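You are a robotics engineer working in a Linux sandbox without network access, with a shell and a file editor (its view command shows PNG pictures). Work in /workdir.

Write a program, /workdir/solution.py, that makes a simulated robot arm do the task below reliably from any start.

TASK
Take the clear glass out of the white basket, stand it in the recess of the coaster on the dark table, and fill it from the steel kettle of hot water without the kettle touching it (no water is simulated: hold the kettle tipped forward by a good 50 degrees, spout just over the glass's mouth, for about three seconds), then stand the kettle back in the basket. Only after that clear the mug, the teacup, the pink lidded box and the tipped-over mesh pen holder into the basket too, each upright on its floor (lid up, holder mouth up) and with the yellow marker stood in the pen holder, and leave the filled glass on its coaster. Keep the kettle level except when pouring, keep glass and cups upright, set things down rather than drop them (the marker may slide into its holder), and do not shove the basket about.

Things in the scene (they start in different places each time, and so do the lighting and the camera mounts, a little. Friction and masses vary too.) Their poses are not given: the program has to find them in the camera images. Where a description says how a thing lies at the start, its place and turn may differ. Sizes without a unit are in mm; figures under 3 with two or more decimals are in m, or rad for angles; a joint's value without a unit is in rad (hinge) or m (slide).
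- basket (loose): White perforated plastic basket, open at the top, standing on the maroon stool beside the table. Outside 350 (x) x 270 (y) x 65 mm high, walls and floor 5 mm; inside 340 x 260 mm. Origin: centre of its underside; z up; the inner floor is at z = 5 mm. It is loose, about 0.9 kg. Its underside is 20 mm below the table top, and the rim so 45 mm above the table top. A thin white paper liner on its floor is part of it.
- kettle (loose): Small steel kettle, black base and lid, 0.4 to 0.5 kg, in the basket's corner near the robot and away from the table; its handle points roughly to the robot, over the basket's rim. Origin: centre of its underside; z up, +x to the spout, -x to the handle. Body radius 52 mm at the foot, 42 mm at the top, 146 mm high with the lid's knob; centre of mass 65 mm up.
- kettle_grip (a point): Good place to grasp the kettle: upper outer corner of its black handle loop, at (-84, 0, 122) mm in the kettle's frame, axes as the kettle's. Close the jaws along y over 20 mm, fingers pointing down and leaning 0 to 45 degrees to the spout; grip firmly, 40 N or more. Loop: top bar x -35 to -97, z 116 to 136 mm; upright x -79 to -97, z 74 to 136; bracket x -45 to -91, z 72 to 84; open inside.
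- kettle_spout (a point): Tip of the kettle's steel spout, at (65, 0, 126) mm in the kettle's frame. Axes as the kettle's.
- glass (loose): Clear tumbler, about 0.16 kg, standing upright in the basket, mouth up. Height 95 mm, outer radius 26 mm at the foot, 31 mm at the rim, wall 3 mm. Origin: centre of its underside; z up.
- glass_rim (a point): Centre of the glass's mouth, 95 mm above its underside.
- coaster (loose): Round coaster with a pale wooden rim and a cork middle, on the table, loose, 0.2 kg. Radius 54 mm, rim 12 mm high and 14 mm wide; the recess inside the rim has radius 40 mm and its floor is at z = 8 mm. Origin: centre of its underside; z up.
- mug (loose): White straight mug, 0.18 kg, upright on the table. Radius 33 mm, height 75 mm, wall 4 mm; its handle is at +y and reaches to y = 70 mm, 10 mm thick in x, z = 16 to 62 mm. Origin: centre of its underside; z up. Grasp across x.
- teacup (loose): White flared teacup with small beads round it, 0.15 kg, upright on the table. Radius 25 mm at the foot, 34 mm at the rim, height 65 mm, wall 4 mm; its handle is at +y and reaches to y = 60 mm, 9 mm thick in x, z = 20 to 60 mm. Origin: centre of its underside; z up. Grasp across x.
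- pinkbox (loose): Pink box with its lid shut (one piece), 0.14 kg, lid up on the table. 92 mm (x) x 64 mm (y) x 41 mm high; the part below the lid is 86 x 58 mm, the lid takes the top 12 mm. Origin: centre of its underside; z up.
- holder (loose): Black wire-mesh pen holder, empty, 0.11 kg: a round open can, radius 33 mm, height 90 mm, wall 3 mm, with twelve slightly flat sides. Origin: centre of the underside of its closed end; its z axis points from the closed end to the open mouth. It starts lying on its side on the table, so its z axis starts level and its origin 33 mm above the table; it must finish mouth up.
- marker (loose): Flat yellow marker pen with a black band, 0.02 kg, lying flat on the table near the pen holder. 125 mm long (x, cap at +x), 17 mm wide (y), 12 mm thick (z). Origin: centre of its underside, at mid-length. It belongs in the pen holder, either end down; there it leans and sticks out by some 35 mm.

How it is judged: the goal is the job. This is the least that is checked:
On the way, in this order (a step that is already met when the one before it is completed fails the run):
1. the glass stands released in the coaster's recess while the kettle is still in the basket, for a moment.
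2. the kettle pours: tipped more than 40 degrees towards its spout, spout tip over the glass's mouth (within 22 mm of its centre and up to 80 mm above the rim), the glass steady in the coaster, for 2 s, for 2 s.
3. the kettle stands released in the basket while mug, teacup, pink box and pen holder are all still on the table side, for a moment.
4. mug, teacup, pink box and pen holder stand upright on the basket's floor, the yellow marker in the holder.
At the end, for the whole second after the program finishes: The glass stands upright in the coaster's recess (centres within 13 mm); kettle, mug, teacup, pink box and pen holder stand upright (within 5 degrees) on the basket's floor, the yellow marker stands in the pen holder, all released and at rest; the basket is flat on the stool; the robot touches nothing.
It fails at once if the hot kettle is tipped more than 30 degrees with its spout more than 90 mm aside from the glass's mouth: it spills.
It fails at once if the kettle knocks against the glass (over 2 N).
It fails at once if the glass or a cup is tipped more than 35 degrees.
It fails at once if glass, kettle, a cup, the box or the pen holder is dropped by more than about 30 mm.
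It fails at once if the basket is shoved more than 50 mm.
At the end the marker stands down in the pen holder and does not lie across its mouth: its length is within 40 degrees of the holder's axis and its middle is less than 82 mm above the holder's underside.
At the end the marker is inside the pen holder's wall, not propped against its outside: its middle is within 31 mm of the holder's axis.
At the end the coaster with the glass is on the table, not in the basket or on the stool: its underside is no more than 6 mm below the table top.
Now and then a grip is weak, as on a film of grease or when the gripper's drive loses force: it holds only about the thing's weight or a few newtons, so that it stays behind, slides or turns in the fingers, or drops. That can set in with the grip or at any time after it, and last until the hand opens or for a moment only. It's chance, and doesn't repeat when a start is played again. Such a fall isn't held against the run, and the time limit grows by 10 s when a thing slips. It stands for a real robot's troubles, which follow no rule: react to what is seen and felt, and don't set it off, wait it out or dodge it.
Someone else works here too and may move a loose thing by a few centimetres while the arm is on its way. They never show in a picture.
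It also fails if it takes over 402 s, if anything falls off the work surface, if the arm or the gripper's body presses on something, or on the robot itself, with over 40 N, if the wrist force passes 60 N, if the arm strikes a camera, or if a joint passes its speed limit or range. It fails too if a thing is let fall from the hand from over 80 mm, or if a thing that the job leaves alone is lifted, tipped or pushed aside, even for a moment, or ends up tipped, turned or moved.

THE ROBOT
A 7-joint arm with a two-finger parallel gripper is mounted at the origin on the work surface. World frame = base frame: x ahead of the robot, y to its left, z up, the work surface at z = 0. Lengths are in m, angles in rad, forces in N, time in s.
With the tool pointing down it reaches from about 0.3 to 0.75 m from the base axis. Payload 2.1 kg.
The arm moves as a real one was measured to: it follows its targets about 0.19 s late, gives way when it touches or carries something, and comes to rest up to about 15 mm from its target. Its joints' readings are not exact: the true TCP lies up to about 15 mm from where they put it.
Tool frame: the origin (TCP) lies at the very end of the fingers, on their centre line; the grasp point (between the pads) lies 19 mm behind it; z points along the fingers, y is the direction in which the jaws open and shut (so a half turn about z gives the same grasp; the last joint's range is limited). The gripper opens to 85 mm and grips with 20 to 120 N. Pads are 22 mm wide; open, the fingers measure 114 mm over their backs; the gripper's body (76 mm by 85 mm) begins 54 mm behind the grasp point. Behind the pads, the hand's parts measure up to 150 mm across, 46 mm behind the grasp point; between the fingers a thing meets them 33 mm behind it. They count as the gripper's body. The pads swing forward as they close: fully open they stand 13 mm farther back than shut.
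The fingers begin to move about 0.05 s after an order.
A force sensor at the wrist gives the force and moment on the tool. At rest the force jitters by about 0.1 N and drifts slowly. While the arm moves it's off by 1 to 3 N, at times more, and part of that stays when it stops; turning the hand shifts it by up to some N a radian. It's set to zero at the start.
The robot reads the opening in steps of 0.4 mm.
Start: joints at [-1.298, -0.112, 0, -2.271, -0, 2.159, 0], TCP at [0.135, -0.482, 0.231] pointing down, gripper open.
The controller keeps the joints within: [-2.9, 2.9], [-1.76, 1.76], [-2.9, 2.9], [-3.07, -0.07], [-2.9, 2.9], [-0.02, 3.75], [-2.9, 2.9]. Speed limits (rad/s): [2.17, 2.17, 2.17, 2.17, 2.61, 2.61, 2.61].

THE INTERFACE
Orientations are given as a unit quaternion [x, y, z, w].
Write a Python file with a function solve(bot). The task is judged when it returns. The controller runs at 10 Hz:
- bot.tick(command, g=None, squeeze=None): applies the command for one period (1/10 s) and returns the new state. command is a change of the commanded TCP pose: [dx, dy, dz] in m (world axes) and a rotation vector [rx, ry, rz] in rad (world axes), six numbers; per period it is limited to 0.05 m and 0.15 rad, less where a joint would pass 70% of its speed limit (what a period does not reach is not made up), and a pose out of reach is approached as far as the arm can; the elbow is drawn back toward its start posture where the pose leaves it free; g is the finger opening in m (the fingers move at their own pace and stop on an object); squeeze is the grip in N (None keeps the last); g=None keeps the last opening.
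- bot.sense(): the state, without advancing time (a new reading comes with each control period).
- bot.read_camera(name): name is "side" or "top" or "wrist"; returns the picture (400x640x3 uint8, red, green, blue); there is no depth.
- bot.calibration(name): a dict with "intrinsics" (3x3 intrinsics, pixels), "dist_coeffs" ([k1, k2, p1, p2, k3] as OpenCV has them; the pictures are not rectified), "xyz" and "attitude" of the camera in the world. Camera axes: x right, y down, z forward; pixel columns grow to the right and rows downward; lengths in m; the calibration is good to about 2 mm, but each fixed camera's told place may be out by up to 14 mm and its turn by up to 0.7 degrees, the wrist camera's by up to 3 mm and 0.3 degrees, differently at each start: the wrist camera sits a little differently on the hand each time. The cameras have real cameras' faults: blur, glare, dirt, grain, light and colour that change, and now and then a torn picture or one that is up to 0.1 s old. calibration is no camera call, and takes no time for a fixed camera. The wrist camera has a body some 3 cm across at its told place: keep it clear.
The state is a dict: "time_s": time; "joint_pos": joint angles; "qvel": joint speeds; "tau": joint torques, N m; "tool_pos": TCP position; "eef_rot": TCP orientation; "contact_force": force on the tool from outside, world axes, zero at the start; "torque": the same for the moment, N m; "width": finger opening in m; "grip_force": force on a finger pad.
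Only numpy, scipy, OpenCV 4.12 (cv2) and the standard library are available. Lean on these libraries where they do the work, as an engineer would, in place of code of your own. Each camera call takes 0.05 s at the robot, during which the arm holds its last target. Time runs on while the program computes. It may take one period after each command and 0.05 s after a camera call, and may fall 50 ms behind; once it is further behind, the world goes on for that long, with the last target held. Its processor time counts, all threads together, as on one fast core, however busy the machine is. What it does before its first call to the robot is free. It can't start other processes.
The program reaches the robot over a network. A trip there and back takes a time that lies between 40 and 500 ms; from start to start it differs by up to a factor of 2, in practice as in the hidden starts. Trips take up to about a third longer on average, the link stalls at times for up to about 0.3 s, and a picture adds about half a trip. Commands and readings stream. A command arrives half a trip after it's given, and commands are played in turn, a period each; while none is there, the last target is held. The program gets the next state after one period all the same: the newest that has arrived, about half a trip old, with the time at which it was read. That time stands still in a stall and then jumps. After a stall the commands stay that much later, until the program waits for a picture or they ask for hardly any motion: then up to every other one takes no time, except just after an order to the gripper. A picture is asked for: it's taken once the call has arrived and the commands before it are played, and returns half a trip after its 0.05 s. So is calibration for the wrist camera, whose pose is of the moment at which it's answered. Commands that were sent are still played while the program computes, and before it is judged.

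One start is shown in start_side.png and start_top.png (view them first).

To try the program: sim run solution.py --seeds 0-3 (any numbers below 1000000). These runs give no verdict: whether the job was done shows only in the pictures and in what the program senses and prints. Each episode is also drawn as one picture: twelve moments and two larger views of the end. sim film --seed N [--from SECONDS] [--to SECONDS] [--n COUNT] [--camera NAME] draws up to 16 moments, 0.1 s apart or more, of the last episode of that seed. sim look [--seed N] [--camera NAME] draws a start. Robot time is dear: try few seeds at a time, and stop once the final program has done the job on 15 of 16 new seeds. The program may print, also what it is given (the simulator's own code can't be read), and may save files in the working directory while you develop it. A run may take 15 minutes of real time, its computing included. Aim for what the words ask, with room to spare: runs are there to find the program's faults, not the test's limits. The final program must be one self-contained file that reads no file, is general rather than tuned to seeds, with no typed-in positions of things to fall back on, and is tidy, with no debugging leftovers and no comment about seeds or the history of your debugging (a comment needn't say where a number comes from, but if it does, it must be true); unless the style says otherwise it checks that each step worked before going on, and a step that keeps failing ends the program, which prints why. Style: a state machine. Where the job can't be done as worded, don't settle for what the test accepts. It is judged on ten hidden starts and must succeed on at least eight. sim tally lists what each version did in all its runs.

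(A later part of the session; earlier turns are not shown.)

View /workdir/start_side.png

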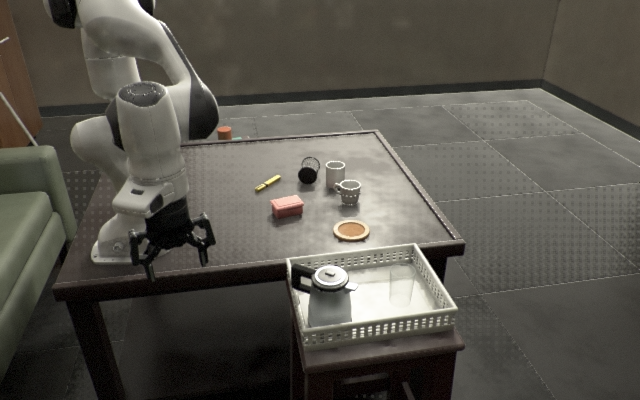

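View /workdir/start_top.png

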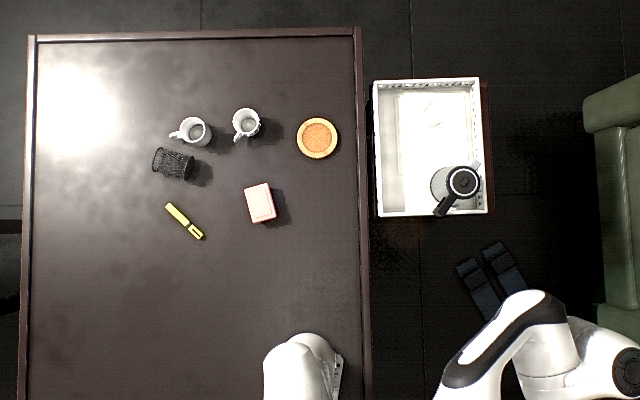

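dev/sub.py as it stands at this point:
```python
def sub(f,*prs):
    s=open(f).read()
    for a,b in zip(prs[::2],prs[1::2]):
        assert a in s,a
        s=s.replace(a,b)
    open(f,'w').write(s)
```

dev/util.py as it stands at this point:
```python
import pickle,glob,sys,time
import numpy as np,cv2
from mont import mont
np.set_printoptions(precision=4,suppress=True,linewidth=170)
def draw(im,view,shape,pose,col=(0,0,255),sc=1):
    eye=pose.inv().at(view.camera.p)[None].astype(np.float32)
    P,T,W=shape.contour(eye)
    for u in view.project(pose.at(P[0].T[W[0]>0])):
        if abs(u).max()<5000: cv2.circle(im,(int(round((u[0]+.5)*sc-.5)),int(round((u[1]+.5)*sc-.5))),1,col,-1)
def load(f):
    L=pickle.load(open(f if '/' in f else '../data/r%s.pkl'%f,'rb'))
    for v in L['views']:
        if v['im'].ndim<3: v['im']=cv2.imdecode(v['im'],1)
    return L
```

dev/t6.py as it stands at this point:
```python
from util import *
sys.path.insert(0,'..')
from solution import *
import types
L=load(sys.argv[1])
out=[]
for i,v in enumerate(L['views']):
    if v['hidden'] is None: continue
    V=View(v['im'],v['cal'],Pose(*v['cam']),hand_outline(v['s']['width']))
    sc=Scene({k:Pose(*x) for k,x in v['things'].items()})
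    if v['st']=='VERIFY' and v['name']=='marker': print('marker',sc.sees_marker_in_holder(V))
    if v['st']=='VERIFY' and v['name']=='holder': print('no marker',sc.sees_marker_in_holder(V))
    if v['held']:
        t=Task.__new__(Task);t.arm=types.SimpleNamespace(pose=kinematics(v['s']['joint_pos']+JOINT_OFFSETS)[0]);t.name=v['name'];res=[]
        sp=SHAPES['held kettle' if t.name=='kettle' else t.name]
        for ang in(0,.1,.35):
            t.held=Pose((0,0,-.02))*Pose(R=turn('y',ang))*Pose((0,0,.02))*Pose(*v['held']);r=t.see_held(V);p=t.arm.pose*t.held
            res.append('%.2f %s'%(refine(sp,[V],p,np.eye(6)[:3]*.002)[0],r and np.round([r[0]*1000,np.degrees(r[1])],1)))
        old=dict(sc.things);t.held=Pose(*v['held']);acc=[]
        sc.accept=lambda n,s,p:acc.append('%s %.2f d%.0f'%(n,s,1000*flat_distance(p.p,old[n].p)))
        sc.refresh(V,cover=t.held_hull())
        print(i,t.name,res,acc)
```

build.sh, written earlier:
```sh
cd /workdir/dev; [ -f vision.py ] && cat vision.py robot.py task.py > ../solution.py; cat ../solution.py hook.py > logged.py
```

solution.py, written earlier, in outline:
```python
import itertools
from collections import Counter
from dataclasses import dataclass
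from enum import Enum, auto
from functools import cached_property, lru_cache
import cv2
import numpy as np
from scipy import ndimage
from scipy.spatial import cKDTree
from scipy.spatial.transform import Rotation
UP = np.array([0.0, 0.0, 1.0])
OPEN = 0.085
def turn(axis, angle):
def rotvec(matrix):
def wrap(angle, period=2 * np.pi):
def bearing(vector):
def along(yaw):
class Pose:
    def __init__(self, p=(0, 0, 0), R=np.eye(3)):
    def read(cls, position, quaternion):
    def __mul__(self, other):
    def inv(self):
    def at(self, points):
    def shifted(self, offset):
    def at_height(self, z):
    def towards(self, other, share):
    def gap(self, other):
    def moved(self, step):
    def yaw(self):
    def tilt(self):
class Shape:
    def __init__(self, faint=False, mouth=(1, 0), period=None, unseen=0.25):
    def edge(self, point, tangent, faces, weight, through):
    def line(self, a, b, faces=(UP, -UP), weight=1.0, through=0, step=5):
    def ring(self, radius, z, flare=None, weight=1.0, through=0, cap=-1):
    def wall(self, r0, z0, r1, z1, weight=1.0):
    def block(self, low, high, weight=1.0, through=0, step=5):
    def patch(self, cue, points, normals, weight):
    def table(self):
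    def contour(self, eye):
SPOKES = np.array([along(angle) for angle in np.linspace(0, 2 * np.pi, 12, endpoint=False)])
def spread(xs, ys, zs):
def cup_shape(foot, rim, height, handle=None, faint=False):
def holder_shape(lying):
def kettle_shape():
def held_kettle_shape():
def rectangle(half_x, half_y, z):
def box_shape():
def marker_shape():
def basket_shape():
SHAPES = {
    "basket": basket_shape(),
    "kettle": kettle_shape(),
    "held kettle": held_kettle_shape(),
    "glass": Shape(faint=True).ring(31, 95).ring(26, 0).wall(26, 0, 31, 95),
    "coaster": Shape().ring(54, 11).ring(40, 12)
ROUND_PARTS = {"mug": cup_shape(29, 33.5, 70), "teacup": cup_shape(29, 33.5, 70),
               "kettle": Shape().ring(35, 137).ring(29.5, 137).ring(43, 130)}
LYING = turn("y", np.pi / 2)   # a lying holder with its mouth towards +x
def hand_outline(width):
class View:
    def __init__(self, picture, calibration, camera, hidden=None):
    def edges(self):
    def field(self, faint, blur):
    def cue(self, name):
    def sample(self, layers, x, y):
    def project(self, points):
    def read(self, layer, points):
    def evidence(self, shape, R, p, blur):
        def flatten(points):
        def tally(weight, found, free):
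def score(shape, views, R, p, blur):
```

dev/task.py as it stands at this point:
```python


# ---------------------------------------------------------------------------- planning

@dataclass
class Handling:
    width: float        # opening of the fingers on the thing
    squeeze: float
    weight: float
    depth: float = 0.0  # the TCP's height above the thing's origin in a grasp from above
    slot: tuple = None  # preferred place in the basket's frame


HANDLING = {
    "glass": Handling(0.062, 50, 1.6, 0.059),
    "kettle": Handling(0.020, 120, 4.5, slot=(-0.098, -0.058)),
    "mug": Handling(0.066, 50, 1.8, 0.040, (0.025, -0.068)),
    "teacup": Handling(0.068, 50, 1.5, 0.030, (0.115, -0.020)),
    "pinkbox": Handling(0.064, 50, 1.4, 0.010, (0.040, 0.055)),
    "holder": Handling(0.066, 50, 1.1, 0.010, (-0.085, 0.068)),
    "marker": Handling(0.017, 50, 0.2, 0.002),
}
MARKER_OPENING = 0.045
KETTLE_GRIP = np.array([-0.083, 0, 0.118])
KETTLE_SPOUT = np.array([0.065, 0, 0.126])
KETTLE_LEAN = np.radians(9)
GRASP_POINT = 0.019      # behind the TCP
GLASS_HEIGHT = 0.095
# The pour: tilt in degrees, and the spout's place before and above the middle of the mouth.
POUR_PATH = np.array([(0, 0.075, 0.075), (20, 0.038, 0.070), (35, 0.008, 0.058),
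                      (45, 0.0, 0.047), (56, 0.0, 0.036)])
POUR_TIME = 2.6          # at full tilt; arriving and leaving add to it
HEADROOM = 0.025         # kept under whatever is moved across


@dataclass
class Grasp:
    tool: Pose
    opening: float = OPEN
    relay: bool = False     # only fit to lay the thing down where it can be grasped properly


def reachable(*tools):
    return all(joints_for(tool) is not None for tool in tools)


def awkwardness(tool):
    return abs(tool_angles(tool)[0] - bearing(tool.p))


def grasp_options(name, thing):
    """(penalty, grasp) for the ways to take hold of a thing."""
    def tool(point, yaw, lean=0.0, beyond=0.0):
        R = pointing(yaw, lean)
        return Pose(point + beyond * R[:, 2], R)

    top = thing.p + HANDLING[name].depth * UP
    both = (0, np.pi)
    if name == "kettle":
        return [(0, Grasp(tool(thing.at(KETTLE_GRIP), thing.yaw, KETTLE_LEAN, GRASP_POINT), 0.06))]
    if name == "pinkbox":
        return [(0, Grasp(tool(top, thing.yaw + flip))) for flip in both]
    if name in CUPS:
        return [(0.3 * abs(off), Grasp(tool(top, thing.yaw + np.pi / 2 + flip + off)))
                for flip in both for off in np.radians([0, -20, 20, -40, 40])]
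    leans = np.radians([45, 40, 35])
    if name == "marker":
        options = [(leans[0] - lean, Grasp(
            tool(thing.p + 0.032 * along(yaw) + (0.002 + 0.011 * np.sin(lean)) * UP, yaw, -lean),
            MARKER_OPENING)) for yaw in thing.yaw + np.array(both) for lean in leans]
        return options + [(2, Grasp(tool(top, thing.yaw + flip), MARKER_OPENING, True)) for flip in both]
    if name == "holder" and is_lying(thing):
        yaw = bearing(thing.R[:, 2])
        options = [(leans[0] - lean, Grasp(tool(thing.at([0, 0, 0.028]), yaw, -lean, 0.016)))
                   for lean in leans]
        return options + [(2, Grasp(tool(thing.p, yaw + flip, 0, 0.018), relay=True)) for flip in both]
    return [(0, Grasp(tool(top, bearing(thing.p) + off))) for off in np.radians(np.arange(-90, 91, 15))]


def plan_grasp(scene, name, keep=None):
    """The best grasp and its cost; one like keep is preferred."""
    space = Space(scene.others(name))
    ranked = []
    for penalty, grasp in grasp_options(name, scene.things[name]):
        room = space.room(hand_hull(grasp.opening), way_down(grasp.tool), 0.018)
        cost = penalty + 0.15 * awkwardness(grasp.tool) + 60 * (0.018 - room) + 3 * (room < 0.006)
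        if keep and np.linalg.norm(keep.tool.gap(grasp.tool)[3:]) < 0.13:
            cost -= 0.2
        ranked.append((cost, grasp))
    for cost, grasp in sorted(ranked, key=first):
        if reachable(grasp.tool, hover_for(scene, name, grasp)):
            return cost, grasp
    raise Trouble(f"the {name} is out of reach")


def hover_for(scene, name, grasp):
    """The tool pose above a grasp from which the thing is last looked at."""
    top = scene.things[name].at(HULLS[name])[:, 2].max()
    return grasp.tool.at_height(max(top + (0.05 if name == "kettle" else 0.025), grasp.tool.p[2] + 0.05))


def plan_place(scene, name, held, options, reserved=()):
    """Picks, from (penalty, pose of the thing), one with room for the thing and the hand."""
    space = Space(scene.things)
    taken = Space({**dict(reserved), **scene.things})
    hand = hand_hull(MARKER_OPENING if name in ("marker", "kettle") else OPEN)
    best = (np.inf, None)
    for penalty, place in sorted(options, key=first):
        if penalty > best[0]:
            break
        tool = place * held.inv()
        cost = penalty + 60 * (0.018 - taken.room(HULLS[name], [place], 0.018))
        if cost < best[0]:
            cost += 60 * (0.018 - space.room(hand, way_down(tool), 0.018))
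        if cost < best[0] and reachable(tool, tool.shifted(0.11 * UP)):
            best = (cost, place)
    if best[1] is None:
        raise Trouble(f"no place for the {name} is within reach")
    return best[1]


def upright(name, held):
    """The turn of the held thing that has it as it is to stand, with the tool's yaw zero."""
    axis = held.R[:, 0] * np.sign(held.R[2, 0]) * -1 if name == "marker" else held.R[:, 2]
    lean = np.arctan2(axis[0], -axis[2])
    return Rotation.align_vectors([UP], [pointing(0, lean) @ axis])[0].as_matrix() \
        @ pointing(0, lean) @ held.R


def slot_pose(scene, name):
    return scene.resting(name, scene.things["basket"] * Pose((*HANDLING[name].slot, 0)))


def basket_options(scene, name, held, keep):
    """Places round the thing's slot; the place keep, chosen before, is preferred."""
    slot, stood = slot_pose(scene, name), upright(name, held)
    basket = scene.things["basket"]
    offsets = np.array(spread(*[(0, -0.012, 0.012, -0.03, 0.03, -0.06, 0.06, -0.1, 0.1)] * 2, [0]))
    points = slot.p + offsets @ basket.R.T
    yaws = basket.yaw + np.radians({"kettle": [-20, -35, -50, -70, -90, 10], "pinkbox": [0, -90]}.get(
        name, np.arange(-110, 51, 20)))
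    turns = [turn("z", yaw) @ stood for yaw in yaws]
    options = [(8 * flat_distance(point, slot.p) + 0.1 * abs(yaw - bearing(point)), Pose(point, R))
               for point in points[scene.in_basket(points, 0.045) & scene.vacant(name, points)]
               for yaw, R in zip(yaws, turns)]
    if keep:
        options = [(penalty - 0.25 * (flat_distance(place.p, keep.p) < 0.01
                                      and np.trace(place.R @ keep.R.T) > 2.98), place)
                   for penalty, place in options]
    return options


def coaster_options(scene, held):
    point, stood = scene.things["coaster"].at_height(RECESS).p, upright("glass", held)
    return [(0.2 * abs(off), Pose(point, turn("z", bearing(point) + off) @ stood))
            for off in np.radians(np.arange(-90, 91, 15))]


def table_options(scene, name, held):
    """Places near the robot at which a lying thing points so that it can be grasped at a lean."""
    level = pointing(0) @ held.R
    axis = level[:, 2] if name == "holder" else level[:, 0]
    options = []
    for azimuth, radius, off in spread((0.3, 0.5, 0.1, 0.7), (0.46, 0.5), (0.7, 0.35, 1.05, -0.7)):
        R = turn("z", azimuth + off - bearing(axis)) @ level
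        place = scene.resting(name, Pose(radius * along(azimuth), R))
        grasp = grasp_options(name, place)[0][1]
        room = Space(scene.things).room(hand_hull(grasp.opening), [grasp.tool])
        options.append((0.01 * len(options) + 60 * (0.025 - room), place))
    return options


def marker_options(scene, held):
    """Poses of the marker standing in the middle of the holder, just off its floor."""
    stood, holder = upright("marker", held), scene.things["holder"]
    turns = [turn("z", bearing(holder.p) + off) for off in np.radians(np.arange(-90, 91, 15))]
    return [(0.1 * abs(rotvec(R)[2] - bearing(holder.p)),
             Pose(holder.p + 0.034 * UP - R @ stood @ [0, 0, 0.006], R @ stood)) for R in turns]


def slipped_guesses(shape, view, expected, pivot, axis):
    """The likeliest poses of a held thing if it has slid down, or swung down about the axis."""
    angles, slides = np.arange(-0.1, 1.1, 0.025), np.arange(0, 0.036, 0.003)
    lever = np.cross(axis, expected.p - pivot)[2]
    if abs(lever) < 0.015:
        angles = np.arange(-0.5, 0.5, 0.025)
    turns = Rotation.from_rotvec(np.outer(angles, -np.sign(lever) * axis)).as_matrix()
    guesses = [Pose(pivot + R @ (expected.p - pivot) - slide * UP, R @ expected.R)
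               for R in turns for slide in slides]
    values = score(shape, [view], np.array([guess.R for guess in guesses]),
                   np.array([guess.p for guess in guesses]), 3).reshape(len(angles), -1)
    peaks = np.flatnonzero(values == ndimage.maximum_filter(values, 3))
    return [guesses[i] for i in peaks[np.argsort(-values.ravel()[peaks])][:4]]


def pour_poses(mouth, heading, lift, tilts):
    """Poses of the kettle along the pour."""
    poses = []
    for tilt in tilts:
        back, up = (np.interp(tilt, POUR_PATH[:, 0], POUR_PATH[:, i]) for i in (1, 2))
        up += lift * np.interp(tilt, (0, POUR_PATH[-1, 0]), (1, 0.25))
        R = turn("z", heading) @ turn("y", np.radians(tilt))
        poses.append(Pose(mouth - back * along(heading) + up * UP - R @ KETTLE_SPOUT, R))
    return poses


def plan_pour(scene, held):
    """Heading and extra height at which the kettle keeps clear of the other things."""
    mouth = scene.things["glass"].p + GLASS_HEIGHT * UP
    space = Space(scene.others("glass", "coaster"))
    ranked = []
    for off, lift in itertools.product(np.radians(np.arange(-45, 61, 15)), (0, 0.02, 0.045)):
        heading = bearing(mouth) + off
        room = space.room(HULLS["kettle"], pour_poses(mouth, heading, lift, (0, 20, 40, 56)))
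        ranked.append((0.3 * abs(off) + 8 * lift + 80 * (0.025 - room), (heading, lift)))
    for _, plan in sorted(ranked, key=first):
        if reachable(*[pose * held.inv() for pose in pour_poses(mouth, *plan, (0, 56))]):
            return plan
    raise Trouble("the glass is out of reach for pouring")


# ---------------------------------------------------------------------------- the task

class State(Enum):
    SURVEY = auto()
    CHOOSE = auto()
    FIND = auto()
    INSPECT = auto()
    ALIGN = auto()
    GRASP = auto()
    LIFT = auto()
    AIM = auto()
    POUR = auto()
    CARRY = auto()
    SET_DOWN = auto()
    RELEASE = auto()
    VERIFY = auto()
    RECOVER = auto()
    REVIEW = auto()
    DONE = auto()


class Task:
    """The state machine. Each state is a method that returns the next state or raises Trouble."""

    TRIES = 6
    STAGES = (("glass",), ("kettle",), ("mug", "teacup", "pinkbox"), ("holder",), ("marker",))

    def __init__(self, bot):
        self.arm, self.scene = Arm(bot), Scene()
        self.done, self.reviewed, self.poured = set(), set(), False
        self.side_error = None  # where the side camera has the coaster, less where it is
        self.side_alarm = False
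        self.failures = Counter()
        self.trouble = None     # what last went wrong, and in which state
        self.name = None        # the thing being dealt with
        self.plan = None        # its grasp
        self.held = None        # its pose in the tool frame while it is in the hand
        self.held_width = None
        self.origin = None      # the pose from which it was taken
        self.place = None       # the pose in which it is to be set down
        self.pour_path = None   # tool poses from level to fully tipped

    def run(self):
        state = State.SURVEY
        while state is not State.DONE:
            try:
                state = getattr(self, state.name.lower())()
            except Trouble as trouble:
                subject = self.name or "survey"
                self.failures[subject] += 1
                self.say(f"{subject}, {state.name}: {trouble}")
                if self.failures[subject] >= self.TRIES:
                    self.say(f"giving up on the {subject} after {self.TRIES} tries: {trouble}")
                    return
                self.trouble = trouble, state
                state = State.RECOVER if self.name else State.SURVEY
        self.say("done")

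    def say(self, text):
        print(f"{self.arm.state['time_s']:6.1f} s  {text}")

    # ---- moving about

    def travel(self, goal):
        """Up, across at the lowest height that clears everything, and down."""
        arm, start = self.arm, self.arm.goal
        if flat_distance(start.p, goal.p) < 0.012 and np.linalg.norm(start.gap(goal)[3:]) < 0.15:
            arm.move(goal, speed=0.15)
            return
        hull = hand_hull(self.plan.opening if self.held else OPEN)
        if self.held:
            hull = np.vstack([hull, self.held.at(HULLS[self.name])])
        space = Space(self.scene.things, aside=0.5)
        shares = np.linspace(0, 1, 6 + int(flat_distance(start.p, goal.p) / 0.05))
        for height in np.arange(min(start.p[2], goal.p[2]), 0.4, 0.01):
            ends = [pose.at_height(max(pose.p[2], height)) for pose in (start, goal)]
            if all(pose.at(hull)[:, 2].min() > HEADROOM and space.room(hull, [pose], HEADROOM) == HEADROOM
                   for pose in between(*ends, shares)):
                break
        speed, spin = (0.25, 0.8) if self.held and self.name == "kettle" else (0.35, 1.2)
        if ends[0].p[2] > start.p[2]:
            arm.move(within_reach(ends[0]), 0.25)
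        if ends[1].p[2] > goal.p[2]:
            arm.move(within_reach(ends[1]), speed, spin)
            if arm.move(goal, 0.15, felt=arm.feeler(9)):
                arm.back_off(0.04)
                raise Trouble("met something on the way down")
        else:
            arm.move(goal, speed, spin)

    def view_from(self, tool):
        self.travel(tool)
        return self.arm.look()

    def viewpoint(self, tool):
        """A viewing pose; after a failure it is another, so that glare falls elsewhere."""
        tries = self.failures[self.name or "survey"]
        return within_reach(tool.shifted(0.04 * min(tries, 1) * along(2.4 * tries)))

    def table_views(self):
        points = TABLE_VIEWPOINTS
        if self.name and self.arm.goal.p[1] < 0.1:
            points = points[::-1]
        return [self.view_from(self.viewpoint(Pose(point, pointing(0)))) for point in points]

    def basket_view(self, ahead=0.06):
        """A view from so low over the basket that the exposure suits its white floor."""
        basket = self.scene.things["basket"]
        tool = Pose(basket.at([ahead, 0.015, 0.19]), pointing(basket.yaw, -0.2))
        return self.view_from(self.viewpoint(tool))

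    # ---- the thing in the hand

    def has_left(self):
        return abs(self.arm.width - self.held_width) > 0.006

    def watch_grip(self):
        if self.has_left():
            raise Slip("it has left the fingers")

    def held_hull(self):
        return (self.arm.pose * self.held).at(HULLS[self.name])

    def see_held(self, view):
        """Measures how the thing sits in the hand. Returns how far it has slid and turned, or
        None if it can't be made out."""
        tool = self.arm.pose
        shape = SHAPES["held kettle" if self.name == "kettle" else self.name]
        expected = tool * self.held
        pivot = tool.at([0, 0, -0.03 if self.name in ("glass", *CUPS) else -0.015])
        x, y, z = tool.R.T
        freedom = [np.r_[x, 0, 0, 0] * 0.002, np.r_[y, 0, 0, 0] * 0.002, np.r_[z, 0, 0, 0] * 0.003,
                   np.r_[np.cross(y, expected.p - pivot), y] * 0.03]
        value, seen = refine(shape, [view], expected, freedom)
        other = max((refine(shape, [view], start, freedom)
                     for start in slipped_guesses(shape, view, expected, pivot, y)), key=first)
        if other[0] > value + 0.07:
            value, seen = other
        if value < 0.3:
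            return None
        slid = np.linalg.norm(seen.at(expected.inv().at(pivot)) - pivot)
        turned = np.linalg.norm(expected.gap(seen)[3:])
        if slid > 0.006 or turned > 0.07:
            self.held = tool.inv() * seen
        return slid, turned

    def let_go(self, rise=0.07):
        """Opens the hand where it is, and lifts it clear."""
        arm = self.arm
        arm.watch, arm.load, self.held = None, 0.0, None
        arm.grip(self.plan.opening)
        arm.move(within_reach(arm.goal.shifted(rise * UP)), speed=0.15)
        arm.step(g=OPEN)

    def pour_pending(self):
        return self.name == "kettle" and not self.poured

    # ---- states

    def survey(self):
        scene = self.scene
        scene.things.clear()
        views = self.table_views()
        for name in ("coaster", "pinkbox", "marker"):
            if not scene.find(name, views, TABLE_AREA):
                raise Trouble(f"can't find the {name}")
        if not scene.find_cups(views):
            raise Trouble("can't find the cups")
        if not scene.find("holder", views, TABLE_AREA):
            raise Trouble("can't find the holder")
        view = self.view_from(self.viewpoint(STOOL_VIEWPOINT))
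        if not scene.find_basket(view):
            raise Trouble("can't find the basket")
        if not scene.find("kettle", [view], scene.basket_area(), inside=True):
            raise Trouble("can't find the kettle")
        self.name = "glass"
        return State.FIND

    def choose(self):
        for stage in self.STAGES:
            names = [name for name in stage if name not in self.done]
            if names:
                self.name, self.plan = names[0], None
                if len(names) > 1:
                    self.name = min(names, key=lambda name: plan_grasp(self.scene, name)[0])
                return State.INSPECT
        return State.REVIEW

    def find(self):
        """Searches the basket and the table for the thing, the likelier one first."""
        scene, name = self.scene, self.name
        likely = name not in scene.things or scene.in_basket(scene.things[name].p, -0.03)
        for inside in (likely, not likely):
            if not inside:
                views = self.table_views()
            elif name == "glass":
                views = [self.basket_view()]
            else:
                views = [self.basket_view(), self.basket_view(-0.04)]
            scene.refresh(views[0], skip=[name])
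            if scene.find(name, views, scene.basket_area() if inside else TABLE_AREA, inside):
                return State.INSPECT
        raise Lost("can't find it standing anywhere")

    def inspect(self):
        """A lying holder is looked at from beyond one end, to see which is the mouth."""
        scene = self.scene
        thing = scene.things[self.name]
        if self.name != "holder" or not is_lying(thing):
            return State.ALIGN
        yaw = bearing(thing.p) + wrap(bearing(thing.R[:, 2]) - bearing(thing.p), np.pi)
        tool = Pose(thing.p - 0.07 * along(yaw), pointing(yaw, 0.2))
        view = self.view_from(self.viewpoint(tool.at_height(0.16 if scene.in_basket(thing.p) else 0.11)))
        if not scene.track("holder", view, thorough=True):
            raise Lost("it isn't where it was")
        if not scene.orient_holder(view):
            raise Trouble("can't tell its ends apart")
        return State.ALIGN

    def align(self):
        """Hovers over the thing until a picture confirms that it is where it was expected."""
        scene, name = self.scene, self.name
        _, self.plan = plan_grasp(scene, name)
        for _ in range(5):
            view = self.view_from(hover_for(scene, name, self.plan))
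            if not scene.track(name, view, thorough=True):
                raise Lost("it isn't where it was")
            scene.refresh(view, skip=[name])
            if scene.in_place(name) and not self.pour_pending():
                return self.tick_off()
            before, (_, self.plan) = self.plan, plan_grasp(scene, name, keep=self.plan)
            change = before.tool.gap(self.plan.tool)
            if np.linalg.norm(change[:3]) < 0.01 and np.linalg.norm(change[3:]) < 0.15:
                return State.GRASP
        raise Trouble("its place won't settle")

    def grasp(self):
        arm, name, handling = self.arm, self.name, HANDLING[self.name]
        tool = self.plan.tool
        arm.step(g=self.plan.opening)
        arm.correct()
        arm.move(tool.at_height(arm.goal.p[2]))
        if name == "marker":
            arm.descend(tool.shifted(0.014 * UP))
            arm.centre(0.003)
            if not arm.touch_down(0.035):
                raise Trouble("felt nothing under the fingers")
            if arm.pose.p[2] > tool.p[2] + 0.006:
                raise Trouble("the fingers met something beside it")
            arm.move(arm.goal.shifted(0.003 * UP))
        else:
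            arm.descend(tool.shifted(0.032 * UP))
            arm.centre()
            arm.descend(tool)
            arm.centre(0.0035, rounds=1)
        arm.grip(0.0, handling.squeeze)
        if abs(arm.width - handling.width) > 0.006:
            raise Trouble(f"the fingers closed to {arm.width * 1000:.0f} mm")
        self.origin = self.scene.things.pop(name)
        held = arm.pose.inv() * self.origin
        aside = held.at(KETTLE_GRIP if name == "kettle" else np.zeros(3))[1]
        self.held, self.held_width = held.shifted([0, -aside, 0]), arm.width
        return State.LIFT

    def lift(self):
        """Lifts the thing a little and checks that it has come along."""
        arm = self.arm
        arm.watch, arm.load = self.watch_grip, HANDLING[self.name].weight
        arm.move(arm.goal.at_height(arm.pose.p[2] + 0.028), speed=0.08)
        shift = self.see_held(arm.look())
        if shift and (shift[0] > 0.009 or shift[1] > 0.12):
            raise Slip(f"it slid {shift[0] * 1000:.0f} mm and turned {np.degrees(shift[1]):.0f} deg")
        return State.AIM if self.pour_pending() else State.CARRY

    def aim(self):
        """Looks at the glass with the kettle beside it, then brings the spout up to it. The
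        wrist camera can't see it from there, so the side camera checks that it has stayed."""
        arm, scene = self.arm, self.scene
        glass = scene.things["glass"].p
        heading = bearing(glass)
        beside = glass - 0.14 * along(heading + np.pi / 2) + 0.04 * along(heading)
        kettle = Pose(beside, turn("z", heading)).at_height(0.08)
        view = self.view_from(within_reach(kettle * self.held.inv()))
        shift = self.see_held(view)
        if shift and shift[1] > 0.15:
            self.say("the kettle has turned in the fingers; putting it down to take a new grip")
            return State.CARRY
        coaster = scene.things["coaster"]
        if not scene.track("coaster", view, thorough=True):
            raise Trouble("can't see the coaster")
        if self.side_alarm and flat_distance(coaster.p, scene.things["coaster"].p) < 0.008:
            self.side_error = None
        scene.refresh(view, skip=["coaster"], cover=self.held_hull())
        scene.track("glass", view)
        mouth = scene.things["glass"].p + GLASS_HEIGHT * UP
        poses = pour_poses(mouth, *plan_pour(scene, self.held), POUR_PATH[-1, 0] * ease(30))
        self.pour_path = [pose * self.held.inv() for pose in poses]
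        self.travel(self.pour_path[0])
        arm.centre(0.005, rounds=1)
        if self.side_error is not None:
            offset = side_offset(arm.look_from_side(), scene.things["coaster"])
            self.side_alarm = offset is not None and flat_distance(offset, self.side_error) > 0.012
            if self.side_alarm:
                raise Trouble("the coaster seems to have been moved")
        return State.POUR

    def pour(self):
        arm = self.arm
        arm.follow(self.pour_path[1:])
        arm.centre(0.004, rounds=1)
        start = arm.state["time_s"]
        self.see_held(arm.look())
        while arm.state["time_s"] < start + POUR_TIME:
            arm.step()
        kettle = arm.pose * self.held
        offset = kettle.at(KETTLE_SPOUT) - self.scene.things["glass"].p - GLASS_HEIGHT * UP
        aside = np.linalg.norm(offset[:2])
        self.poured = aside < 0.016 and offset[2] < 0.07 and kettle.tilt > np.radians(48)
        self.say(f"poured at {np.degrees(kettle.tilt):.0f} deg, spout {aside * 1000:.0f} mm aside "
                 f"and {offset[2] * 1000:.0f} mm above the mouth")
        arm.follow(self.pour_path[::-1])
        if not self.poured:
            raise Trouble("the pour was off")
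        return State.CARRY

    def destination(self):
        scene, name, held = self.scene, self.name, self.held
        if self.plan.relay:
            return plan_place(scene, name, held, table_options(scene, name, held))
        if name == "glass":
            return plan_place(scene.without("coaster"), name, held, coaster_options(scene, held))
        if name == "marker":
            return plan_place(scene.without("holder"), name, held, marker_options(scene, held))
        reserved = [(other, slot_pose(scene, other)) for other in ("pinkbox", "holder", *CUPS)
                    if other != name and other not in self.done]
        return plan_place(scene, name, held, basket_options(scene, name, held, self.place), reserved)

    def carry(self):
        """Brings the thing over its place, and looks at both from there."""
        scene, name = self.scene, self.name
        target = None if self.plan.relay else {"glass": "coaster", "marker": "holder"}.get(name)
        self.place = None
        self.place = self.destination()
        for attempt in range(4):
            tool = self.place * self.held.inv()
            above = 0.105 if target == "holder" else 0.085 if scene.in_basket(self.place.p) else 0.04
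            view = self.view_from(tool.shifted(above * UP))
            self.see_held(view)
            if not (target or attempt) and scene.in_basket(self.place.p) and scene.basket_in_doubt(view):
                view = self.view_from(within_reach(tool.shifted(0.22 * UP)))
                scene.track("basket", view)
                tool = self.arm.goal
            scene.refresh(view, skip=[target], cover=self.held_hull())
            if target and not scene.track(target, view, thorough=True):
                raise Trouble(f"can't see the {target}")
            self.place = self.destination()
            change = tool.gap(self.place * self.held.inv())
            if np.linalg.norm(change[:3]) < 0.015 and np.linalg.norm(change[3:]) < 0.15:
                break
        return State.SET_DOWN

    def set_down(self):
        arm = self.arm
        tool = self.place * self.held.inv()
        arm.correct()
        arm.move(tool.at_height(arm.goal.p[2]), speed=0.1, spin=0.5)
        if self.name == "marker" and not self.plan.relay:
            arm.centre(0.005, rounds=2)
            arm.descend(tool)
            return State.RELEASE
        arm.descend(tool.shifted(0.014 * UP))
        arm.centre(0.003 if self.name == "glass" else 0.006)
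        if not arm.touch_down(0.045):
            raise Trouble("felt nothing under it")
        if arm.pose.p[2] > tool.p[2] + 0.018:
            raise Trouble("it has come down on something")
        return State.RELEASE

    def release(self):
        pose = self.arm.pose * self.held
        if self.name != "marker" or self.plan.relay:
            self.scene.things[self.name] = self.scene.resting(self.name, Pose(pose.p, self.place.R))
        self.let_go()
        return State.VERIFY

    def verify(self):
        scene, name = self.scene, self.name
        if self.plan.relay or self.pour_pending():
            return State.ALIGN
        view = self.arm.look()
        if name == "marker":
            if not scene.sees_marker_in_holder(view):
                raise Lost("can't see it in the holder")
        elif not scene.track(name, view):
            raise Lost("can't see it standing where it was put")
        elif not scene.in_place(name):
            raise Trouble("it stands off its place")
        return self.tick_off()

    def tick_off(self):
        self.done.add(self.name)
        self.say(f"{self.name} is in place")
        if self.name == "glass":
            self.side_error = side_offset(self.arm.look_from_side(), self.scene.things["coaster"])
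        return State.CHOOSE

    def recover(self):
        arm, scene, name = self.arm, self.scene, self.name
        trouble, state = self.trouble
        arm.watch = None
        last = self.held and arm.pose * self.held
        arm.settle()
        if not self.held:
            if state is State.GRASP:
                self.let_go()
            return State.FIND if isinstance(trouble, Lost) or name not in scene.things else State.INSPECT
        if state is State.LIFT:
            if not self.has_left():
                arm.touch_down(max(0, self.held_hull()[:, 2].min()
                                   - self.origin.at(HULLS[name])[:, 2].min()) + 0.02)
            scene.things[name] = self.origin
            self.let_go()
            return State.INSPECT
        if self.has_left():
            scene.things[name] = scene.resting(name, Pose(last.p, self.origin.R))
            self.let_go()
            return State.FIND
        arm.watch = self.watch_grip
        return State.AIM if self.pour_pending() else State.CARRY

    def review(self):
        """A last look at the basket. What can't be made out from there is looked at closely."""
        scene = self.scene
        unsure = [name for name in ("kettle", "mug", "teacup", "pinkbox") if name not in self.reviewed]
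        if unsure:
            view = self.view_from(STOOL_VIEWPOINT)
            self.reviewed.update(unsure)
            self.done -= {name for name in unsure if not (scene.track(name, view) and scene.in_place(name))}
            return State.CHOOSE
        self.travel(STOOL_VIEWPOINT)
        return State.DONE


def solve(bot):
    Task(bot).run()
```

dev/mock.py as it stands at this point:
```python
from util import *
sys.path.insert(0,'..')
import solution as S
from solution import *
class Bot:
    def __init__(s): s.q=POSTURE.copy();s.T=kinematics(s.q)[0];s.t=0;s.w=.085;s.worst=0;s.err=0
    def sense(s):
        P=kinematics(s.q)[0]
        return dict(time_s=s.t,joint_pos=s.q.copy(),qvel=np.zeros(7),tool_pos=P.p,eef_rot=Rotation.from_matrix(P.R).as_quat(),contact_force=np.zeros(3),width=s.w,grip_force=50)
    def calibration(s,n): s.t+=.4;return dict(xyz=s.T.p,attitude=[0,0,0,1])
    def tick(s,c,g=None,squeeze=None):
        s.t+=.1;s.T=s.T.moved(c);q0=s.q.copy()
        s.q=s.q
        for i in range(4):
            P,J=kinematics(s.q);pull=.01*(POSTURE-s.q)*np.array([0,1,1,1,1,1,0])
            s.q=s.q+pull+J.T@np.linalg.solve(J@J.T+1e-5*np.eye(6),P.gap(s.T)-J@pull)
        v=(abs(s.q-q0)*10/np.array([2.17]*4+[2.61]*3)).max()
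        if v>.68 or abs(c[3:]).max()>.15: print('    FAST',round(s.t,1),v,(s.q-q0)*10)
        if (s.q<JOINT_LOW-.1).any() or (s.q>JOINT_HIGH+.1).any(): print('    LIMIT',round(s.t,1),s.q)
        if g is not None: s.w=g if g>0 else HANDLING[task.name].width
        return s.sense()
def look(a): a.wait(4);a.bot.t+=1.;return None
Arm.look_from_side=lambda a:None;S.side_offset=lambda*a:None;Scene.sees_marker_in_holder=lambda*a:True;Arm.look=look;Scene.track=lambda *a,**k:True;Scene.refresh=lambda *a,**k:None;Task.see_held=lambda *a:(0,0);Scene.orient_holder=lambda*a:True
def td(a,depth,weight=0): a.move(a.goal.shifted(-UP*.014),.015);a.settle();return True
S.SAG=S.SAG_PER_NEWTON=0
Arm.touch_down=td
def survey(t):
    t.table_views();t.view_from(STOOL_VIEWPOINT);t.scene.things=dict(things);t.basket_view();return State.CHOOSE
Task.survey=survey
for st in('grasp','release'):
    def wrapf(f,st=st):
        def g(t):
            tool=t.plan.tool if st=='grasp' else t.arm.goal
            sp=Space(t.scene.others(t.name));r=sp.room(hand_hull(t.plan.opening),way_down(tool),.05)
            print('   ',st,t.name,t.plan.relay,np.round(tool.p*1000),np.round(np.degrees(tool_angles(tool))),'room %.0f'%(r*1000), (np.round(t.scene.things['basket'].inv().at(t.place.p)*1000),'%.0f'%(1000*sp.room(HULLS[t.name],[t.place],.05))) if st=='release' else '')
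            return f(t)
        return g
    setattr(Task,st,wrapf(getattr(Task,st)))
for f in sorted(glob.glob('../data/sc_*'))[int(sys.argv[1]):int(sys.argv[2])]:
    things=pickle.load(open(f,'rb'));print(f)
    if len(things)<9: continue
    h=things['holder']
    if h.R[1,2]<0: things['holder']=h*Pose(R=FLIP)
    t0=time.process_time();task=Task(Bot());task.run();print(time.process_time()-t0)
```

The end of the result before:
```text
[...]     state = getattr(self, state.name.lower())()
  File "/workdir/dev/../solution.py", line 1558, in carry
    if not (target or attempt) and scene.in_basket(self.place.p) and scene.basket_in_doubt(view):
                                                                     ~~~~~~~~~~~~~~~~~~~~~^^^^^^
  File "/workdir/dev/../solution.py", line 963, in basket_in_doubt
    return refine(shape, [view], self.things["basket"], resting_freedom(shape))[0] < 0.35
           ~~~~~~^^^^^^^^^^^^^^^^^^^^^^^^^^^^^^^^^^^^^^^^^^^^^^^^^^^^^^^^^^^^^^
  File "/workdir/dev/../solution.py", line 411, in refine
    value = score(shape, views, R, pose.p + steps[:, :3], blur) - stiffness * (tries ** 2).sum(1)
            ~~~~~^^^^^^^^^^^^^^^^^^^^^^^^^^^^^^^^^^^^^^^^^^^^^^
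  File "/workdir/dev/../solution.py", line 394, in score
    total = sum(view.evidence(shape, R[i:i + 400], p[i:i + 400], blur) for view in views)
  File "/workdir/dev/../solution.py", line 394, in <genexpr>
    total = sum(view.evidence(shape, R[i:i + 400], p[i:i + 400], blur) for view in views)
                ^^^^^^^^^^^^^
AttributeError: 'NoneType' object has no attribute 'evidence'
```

```bash
cd /workdir/dev; python3 - <<'E'
from sub import sub
s=open('task.py').read()
a=s.index("def slipped_guesses");b=s.index("def pour_poses")
s=s[:a]+'''class Grip:
    """How a thing sits in the hand, in the tool's frame, and how it could slip from there."""

    def __init__(self, name, tool, thing, width):
        held = tool.inv() * thing
        self.first = held.shifted([0, -held.at(KETTLE_GRIP if name == "kettle" else np.zeros(3))[1], 0])
        self.pose, self.width = self.first, width
        self.shape = SHAPES["held kettle" if name == "kettle" else name]
        self.pivot = np.array([0, 0, -0.03 if name in ("glass", *CUPS, "pinkbox") else -0.018])
        # The turn about the jaws' axis that would hang its middle under the fingers.
        lever, down = held.at(HULLS[name].mean(0)) - self.pivot, -tool.R[2]
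        self.swing = wrap(np.arctan2(down[0], down[2]) - np.arctan2(lever[0], lever[2]))
        if np.linalg.norm(lever) < 0.025:
            self.swing = 0.0

    def slipped(self, angle, slide):
        turned = Pose(self.pivot, turn("y", angle)) * Pose(-self.pivot) * self.first
        return turned.shifted(slide)

    def measure(self, view, tool):
        """Updates the pose from a picture. Returns how far the thing has slid and turned since
        it was grasped, or None if it can't be made out."""
        def fit(start):
            x, y, z = tool.R.T
            freedom = [np.r_[0.002 * axis, 0, 0, 0] for axis in (x, y, z)]
            freedom.append(0.025 * np.r_[np.cross(y, start.p - tool.at(self.pivot)), y])
            return refine(self.shape, [view], start, freedom)

        angles = np.arange(min(0, self.swing) - 0.1, max(0, self.swing) + 0.11, 0.03)
        slides = np.outer(np.arange(0, 0.034, 0.003), -tool.R[2])
        guesses = [tool * self.slipped(angle, slide) for angle in angles for slide in slides]
        R, p = np.array([guess.R for guess in guesses]), np.array([guess.p for guess in guesses])
        values = np.max([score(self.shape, [view], R, p + tool.R @ shift, 3)
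                         for shift in spread((-0.002, 0.002), (-0.002, 0.002), [0])], 0)
        grid = values.reshape(len(angles), -1)
        peaks = np.flatnonzero(grid == ndimage.maximum_filter(grid, 3))
        other = max((fit(guesses[i]) for i in peaks[np.argsort(-values[peaks])][:3]), key=first)
        value, seen = fit(tool * self.pose)
        if other[0] > max(value + 0.1, 0.45):
            value, seen = other
        if value < 0.3:
            return None
        seen = tool.inv() * seen
        if max(np.divide(self.distance(self.pose, seen), (0.006, 0.07))) > 1:
            self.pose = seen
        return self.distance(self.first, seen)

    def distance(self, a, b):
        return (np.linalg.norm(b.at(a.inv().at(self.pivot)) - self.pivot),
                np.linalg.norm(a.gap(b)[3:]))


'''+s[b:]
a=s.index("    def see_held");b=s.index("    def let_go")
s=s[:a]+'''    def see_held(self, view):
        return self.grip.measure(view, self.arm.pose)

'''+s[b:]
open('task.py','w').write(s)
sub('task.py','''        self.held = None        # its pose in the tool frame while it is in the hand
        self.held_width = None
''','''        self.grip = None        # set while it is in the hand
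''','''    def has_left(self):
        return abs(self.arm.width - self.held_width)''','''    @property
    def held(self):
        return self.grip and self.grip.pose

    def has_left(self):
        return abs(self.arm.width - self.grip.width)''','arm.load, self.held = None','arm.load, self.grip = None',
'''        held = arm.pose.inv() * self.origin
        aside = held.at(KETTLE_GRIP if name == "kettle" else np.zeros(3))[1]
        self.held, self.held_width = held.shifted([0, -aside, 0]), arm.width
''','''        self.grip = Grip(name, arm.pose, self.origin, arm.width)
''')
sub('mock.py','Arm.look=look;','Scene.basket_in_doubt=lambda*a:False;Arm.look=look;')
E
cat > t6.py <<'E'
from util import *
sys.path.insert(0,'..')
from solution import *
T0=Pose((-0.0723322,-0.0180,-0.14174),Rotation.from_rotvec([-0.224909,0.225063,-1.55893]).as_matrix())
for f in sys.argv[1:]:
  L=load(f)
  for i,v in enumerate(L['views']):
    if v['hidden'] is None or not v['held']: continue
    V=View(v['im'],v['cal'],Pose(*v['cam']),hand_outline(v['s']['width']));tool=V.camera*T0.inv()
    if v['st']=='LIFT': t0,h0=tool,Pose(*v['held'])
    res=[]
    for ang,sl in((0,0),(.15,0),(.4,0),(0,.015)):
        g=Grip(v['name'],t0,t0*h0,0)
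        if ang and abs(g.swing)<.3: continue
        g.first=g.pose=g.slipped(-ang*np.sign(g.swing),tool.R[2]*sl);t=time.time();r=g.measure(V,tool);t=time.time()-t
        res.append('%.2f %s'%(refine(g.shape,[V],tool*g.pose,np.eye(6)[:3]*.002)[0],r and np.round([r[0]*1000,np.degrees(r[1])],1)))
    print(i,v['name'],v['st'],'%.2f %.2fs'%(g.swing,t),res)
E
sh build.sh; OMP_NUM_THREADS=1 python3 t6.py 0 334781;OMP_NUM_THREADS=1 python3 mock.py 4 5 | tail -3
```

```text
12 glass LIFT -0.05 0.21s ['0.61 [3.  0.6]', '0.70 [10.8  0.7]']
13 glass CARRY -0.05 0.18s ['0.46 [2.4 0.3]', '0.39 [3.8 0.1]']
14 glass CARRY -0.05 0.21s ['0.48 [2.6 0.2]', '0.49 [11.2  1. ]']
17 kettle LIFT -1.06 0.32s ['0.58 [2.1 1.2]', '0.67 [2.1 7.3]', '0.67 [ 2.1 21.7]', '0.67 [16.2  1.3]']
18 kettle AIM -1.06 0.36s ['0.45 [4.1 2.7]', '0.66 [ 3.7 14. ]', '0.68 [ 3.  28.4]', '0.65 [19.4  5.6]']
21 kettle AIM -1.06 0.32s ['0.44 [3.6 3. ]', '0.68 [ 2.6 14.3]', '0.68 [ 2.6 28.7]', '0.67 [19.4  6. ]']
24 kettle POUR -1.06 0.38s ['0.40 [2.5 4. ]', '0.60 [ 2.6 15.2]', '0.60 [ 0.8 29.3]', '0.46 [1.8 2.4]']
25 kettle CARRY -1.06 0.23s ['0.79 [5.7 6.1]', '0.79 [ 5.7 14.7]', '0.79 [ 5.7 29. ]', '0.78 [23.   6.1]']
30 teacup LIFT 0.51 0.23s ['0.24 None', '0.17 None', '0.11 None', '0.27 None']
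31 teacup CARRY 0.51 0.27s ['0.38 [3.1 0.1]', '0.34 [4.  0.7]', '0.11 None', '0.31 None']
34 mug LIFT 0.48 0.42s ['0.37 [3.2 0.3]', '0.20 None', '0.10 None', '0.30 [2.8 0.7]']
35 mug CARRY 0.48 0.43s ['0.39 [1.6 0.7]', '0.23 None', '0.13 None', '0.26 None']
38 pinkbox LIFT 0.00 0.26s ['0.32 [1.6 0.9]', '0.30 [4.5 0.7]']
39 pinkbox CARRY 0.00 0.25s ['0.40 [1.1 0.9]', '0.37 [0.9 1. ]']
40 pinkbox CARRY 0.00 0.24s ['0.39 [1.1 0.5]', '0.35 [0.8 1.5]']
41 pinkbox CARRY 0.00 0.31s ['0.39 [1.  0.6]', '0.37 [0.8 1.3]']
47 holder LIFT 0.00 0.40s ['0.50 [1.5 0.5]', '0.51 [13.1  2.7]']
48 holder CARRY 0.00 0.17s ['0.57 [1.9 0.5]', '0.59 [12.7  0.3]']
50 holder LIFT 1.41 0.31s ['0.57 [4.4 1.4]', '0.57 [3.9 0.7]', '0.71 [11.1 15.1]', '0.71 [26.3  7.7]']
51 holder CARRY 1.41 0.34s ['0.57 [1.4 3.3]', '0.72 [ 1.6 12.3]', '0.71 [ 2.6 28.3]', '0.72 [15.7  3.8]']
52 holder CARRY 1.41 0.25s ['0.58 [1.5 3.4]', '0.73 [ 1.6 12.3]', '0.72 [ 2.  27.3]', '0.73 [15.6  3.7]']
53 holder CARRY 1.41 0.27s ['0.59 [1.5 3.5]', '0.72 [ 1.6 12.3]', '0.72 [ 1.7 26.7]', '0.72 [15.6  3.7]']
56 marker LIFT 1.19 0.26s ['0.50 [2.9 1. ]', '0.47 [3.5 0.4]', '0.50 [ 2.9 20.6]', '0.50 [3.7 0.1]']
57 marker CARRY 1.19 0.22s ['0.55 [1.  0.8]', '0.54 [2.4 0.8]', '0.47 [3.  0.5]', '0.48 [1.  0.5]']
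10 glass LIFT -0.08 0.15s ['0.58 [1.9 0.6]', '0.65 [13.8  0.7]']
11 glass CARRY -0.08 0.17s ['0.55 [2.2 0.5]', '0.57 [13.5  0.5]']
12 glass CARRY -0.08 0.24s ['0.55 [2.2 0.4]', '0.42 [0.6 0.5]']
15 kettle LIFT -1.06 0.20s ['0.59 [1.8 0.8]', '0.12 [4.9 3.4]', '0.63 [ 1.8 22. ]', '0.63 [14.   0.8]']
16 kettle AIM -1.06 0.32s ['0.36 [2.6 1.2]', '0.07 [5.7 2.9]', '0.12 None', '0.30 [1.3 0.4]']
19 kettle POUR -1.06 0.32s ['0.50 [1.7 0.9]', '0.09 [4.6 3.6]', '0.54 [ 1.8 22. ]', '0.52 [6.  1.6]']
20 kettle CARRY -1.06 0.36s ['0.60 [1.6 0.7]', '0.63 [1.7 7.8]', '0.63 [ 1.7 22.1]', '0.63 [15.3  0.8]']
25 pinkbox LIFT 0.00 0.27s ['0.55 [3.  0.5]', '0.61 [14.9  0.2]']
26 pinkbox CARRY 0.00 0.20s ['0.55 [1.6 0.5]', '0.50 [0.6 0.7]']
29 teacup LIFT 0.46 0.26s ['0.43 [1.3 0.6]', '0.30 [1.4 1.7]', '0.19 None', '0.40 [5.1 0.7]']
30 teacup CARRY 0.46 0.26s ['0.37 [1.5 0.1]', '0.30 [3.  1.5]', '0.18 None', '0.36 [4.8 0.1]']
33 mug LIFT 0.49 0.35s ['0.50 [1.9 0.7]', '0.30 [3.  1.7]', '0.53 [ 2.  23.5]', '0.53 [12.7  0.6]']
34 mug CARRY 0.49 0.40s ['0.40 [1.8 0.7]', '0.26 None', '0.13 None', '0.31 [2.8 0.3]']
40 holder LIFT 0.00 0.25s ['0.38 [1.2 0.4]', '0.25 None']
41 holder CARRY 0.00 0.16s ['0.50 [1.5 0.3]', '0.32 [2.1 1.2]']
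43 holder LIFT 1.40 0.51s ['0.60 [3.3 0.5]', '0.61 [4.6 0.1]', '0.61 [ 6.8 14. ]', '0.61 [19.9  8.1]']
44 holder CARRY 1.40 0.42s ['0.56 [3.6 1.1]', '0.52 [3.5 0.6]', '0.60 [ 3.6 24. ]', '0.61 [16.7  1.2]']
47 marker LIFT 1.21 0.33s ['0.54 [3.2 0.9]', '0.43 [3.5 1.3]', '0.54 [ 3.4 22.2]', '0.49 [4.4 1.4]']
48 marker CARRY 1.21 0.39s ['0.56 [2.9 0.1]', '0.60 [33.7  1.9]', '0.60 [33.6 16.1]', '0.52 [2.5 0.1]']
49 marker CARRY 1.21 0.33s ['0.56 [2.9 0.2]', '0.60 [34.4  0.4]', '0.60 [34.1 19.5]', '0.53 [2.6 0.1]']
50 marker CARRY 1.21 0.41s ['0.57 [2.9 0.1]', '0.61 [34.   5.4]', '0.61 [34.  19.5]', '0.53 [2.6 0.1]']
 198.6 s  marker is in place
 203.9 s  done
9.269519333000002
```

```bash
cd /workdir/dev; python3 - <<'E'
from sub import sub
sub('task.py','''        self.pivot = np.array([0, 0, -0.03 if name in ("glass", *CUPS, "pinkbox") else -0.018])''','''        hangs = name in ("glass", *CUPS, "pinkbox")
        self.pivot = np.array([0, 0, -0.03 if hangs else -0.018])''','if np.linalg.norm(lever) < 0.025:','if hangs or np.linalg.norm(lever) < 0.025:',
'''        other = max((fit(guesses[i]) for i in peaks[np.argsort(-values[peaks])][:3]), key=first)
''','''        starts = [guesses[i] for i in peaks[np.argsort(-values[peaks])][:3]]
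        starts += [tool * self.slipped(np.sign(self.swing) * angle, 0) for angle in (0.08, 0.16)]
        other = max(map(fit, starts), key=first)
''','max(value + 0.1, 0.45)','max(value + 0.1, 0.4)','arm.pose.p[2] + 0.028','arm.pose.p[2] + 0.03',
'''            arm.descend(tool)
            return State.RELEASE''','''            arm.descend(tool.shifted(0.035 * UP))
            if arm.move(tool, speed=0.06, felt=arm.feeler(4)):
                arm.back_off(0.005)
            arm.settle()
            return State.RELEASE''',
'''        """Searches the basket and the table for the thing, the likelier one first."""
        scene, name = self.scene, self.name
        likely = name not in scene.things or scene.in_basket(scene.things[name].p, -0.03)
''','''        """Searches for the thing round its last place, then on the whole table and in the basket."""
        scene, name = self.scene, self.name
        likely = name not in scene.things or scene.in_basket(scene.things[name].p, -0.03)
        if not likely:
            last = scene.things[name]
            view = self.view_from(self.viewpoint(Pose(last.p, pointing(bearing(last.p))).at_height(0.2)))
            if scene.find(name, [view], (last, 0.09)):
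                return State.INSPECT
''')
E
sh build.sh; OMP_NUM_THREADS=1 python3 t6.py 0 | grep kettle; cd ..; time sim run dev/logged.py --seeds 0,3,4,5
```

```text
17 kettle LIFT -1.06 0.32s ['0.58 [2.1 1.2]', '0.67 [2.2 7. ]', '0.67 [ 2.1 21.7]', '0.67 [16.2  1.3]']
18 kettle AIM -1.06 0.31s ['0.45 [4.1 2.7]', '0.66 [ 3.7 14. ]', '0.68 [ 3.  28.4]', '0.65 [19.4  5.6]']
21 kettle AIM -1.06 0.22s ['0.44 [3.6 3. ]', '0.68 [ 2.6 14.3]', '0.68 [ 2.6 28.7]', '0.67 [19.4  6. ]']
24 kettle POUR -1.06 0.23s ['0.40 [2.5 4. ]', '0.60 [ 2.2 14.1]', '0.60 [ 0.8 29.3]', '0.46 [1.8 2.4]']
25 kettle CARRY -1.06 0.17s ['0.79 [5.7 6.1]', '0.79 [ 5.7 14.7]', '0.79 [ 5.7 29. ]', '0.78 [23.   6.1]']
seed 0: ran (217.38 s, 6.85 s of it while the program computed)
  peaks (forces smoothed over 0.04 s; joint_speed as a share of its limit): {'wrist_N': 10.3, 'joint_speed': 0.53}
  printed:
    log 343739
      33.5 s  glass is in place
      57.0 s  poured at 57 deg, spout 8 mm aside and 43 mm above the mouth
      71.7 s  kettle is in place
      92.4 s  teacup is in place
     114.3 s  mug is in place
     137.3 s  pinkbox is in place
     181.9 s  holder is in place
     210.0 s  marker is in place
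     214.8 s  done
seed 3: ran (232.72 s, 6.08 s of it while the program computed)
  peaks (forces smoothed over 0.04 s; joint_speed as a share of its limit): {'wrist_N': 10.14, 'joint_speed': 0.53}; upsets: ['coaster was moved 25 mm at 27.7 s']
  printed:
    log 346880
      39.3 s  glass is in place
      66.3 s  poured at 57 deg, spout 6 mm aside and 37 mm above the mouth
      82.8 s  kettle is in place
     105.0 s  pinkbox is in place
     130.8 s  mug is in place
     163.1 s  teacup is in place
     195.6 s  holder is in place
     225.5 s  marker is in place
     230.4 s  done
seed 4: ran (222.99 s, 6.35 s of it while the program computed)
  peaks (forces smoothed over 0.04 s; joint_speed as a share of its limit): {'wrist_N': 9.82, 'joint_speed': 0.49}
  printed:
    log 319035
      33.8 s  glass is in place
      59.0 s  poured at 56 deg, spout 2 mm aside and 37 mm above the mouth
      74.7 s  kettle is in place
      96.5 s  mug is in place
     118.6 s  teacup is in place
     141.5 s  pinkbox is in place
     185.7 s  holder is in place
     216.1 s  marker is in place
     221.1 s  done
seed 5: ran (212.35 s, 6.77 s of it while the program computed)
  peaks (forces smoothed over 0.04 s; joint_speed as a share of its limit): {'wrist_N': 9.4, 'joint_speed': 0.51}
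  printed:
    log 330445
      35.4 s  glass is in place
      60.4 s  poured at 57 deg, spout 7 mm aside and 37 mm above the mouth
      76.1 s  kettle is in place
     100.1 s  mug is in place
     122.4 s  teacup is in place
     143.4 s  pinkbox is in place
     174.9 s  holder is in place
     205.6 s  marker is in place
     210.5 s  done
seed 0 drawn, picture: /workdir/pics/film_17_0.png
seed 3 drawn, picture: /workdir/pics/film_17_3.png
seed 4 drawn, picture: /workdir/pics/film_17_4.png
seed 5 drawn, picture: /workdir/pics/film_17_5.png
4 run

real	10m9.262s
user	0m0.075s
sys	0m0.028s
```

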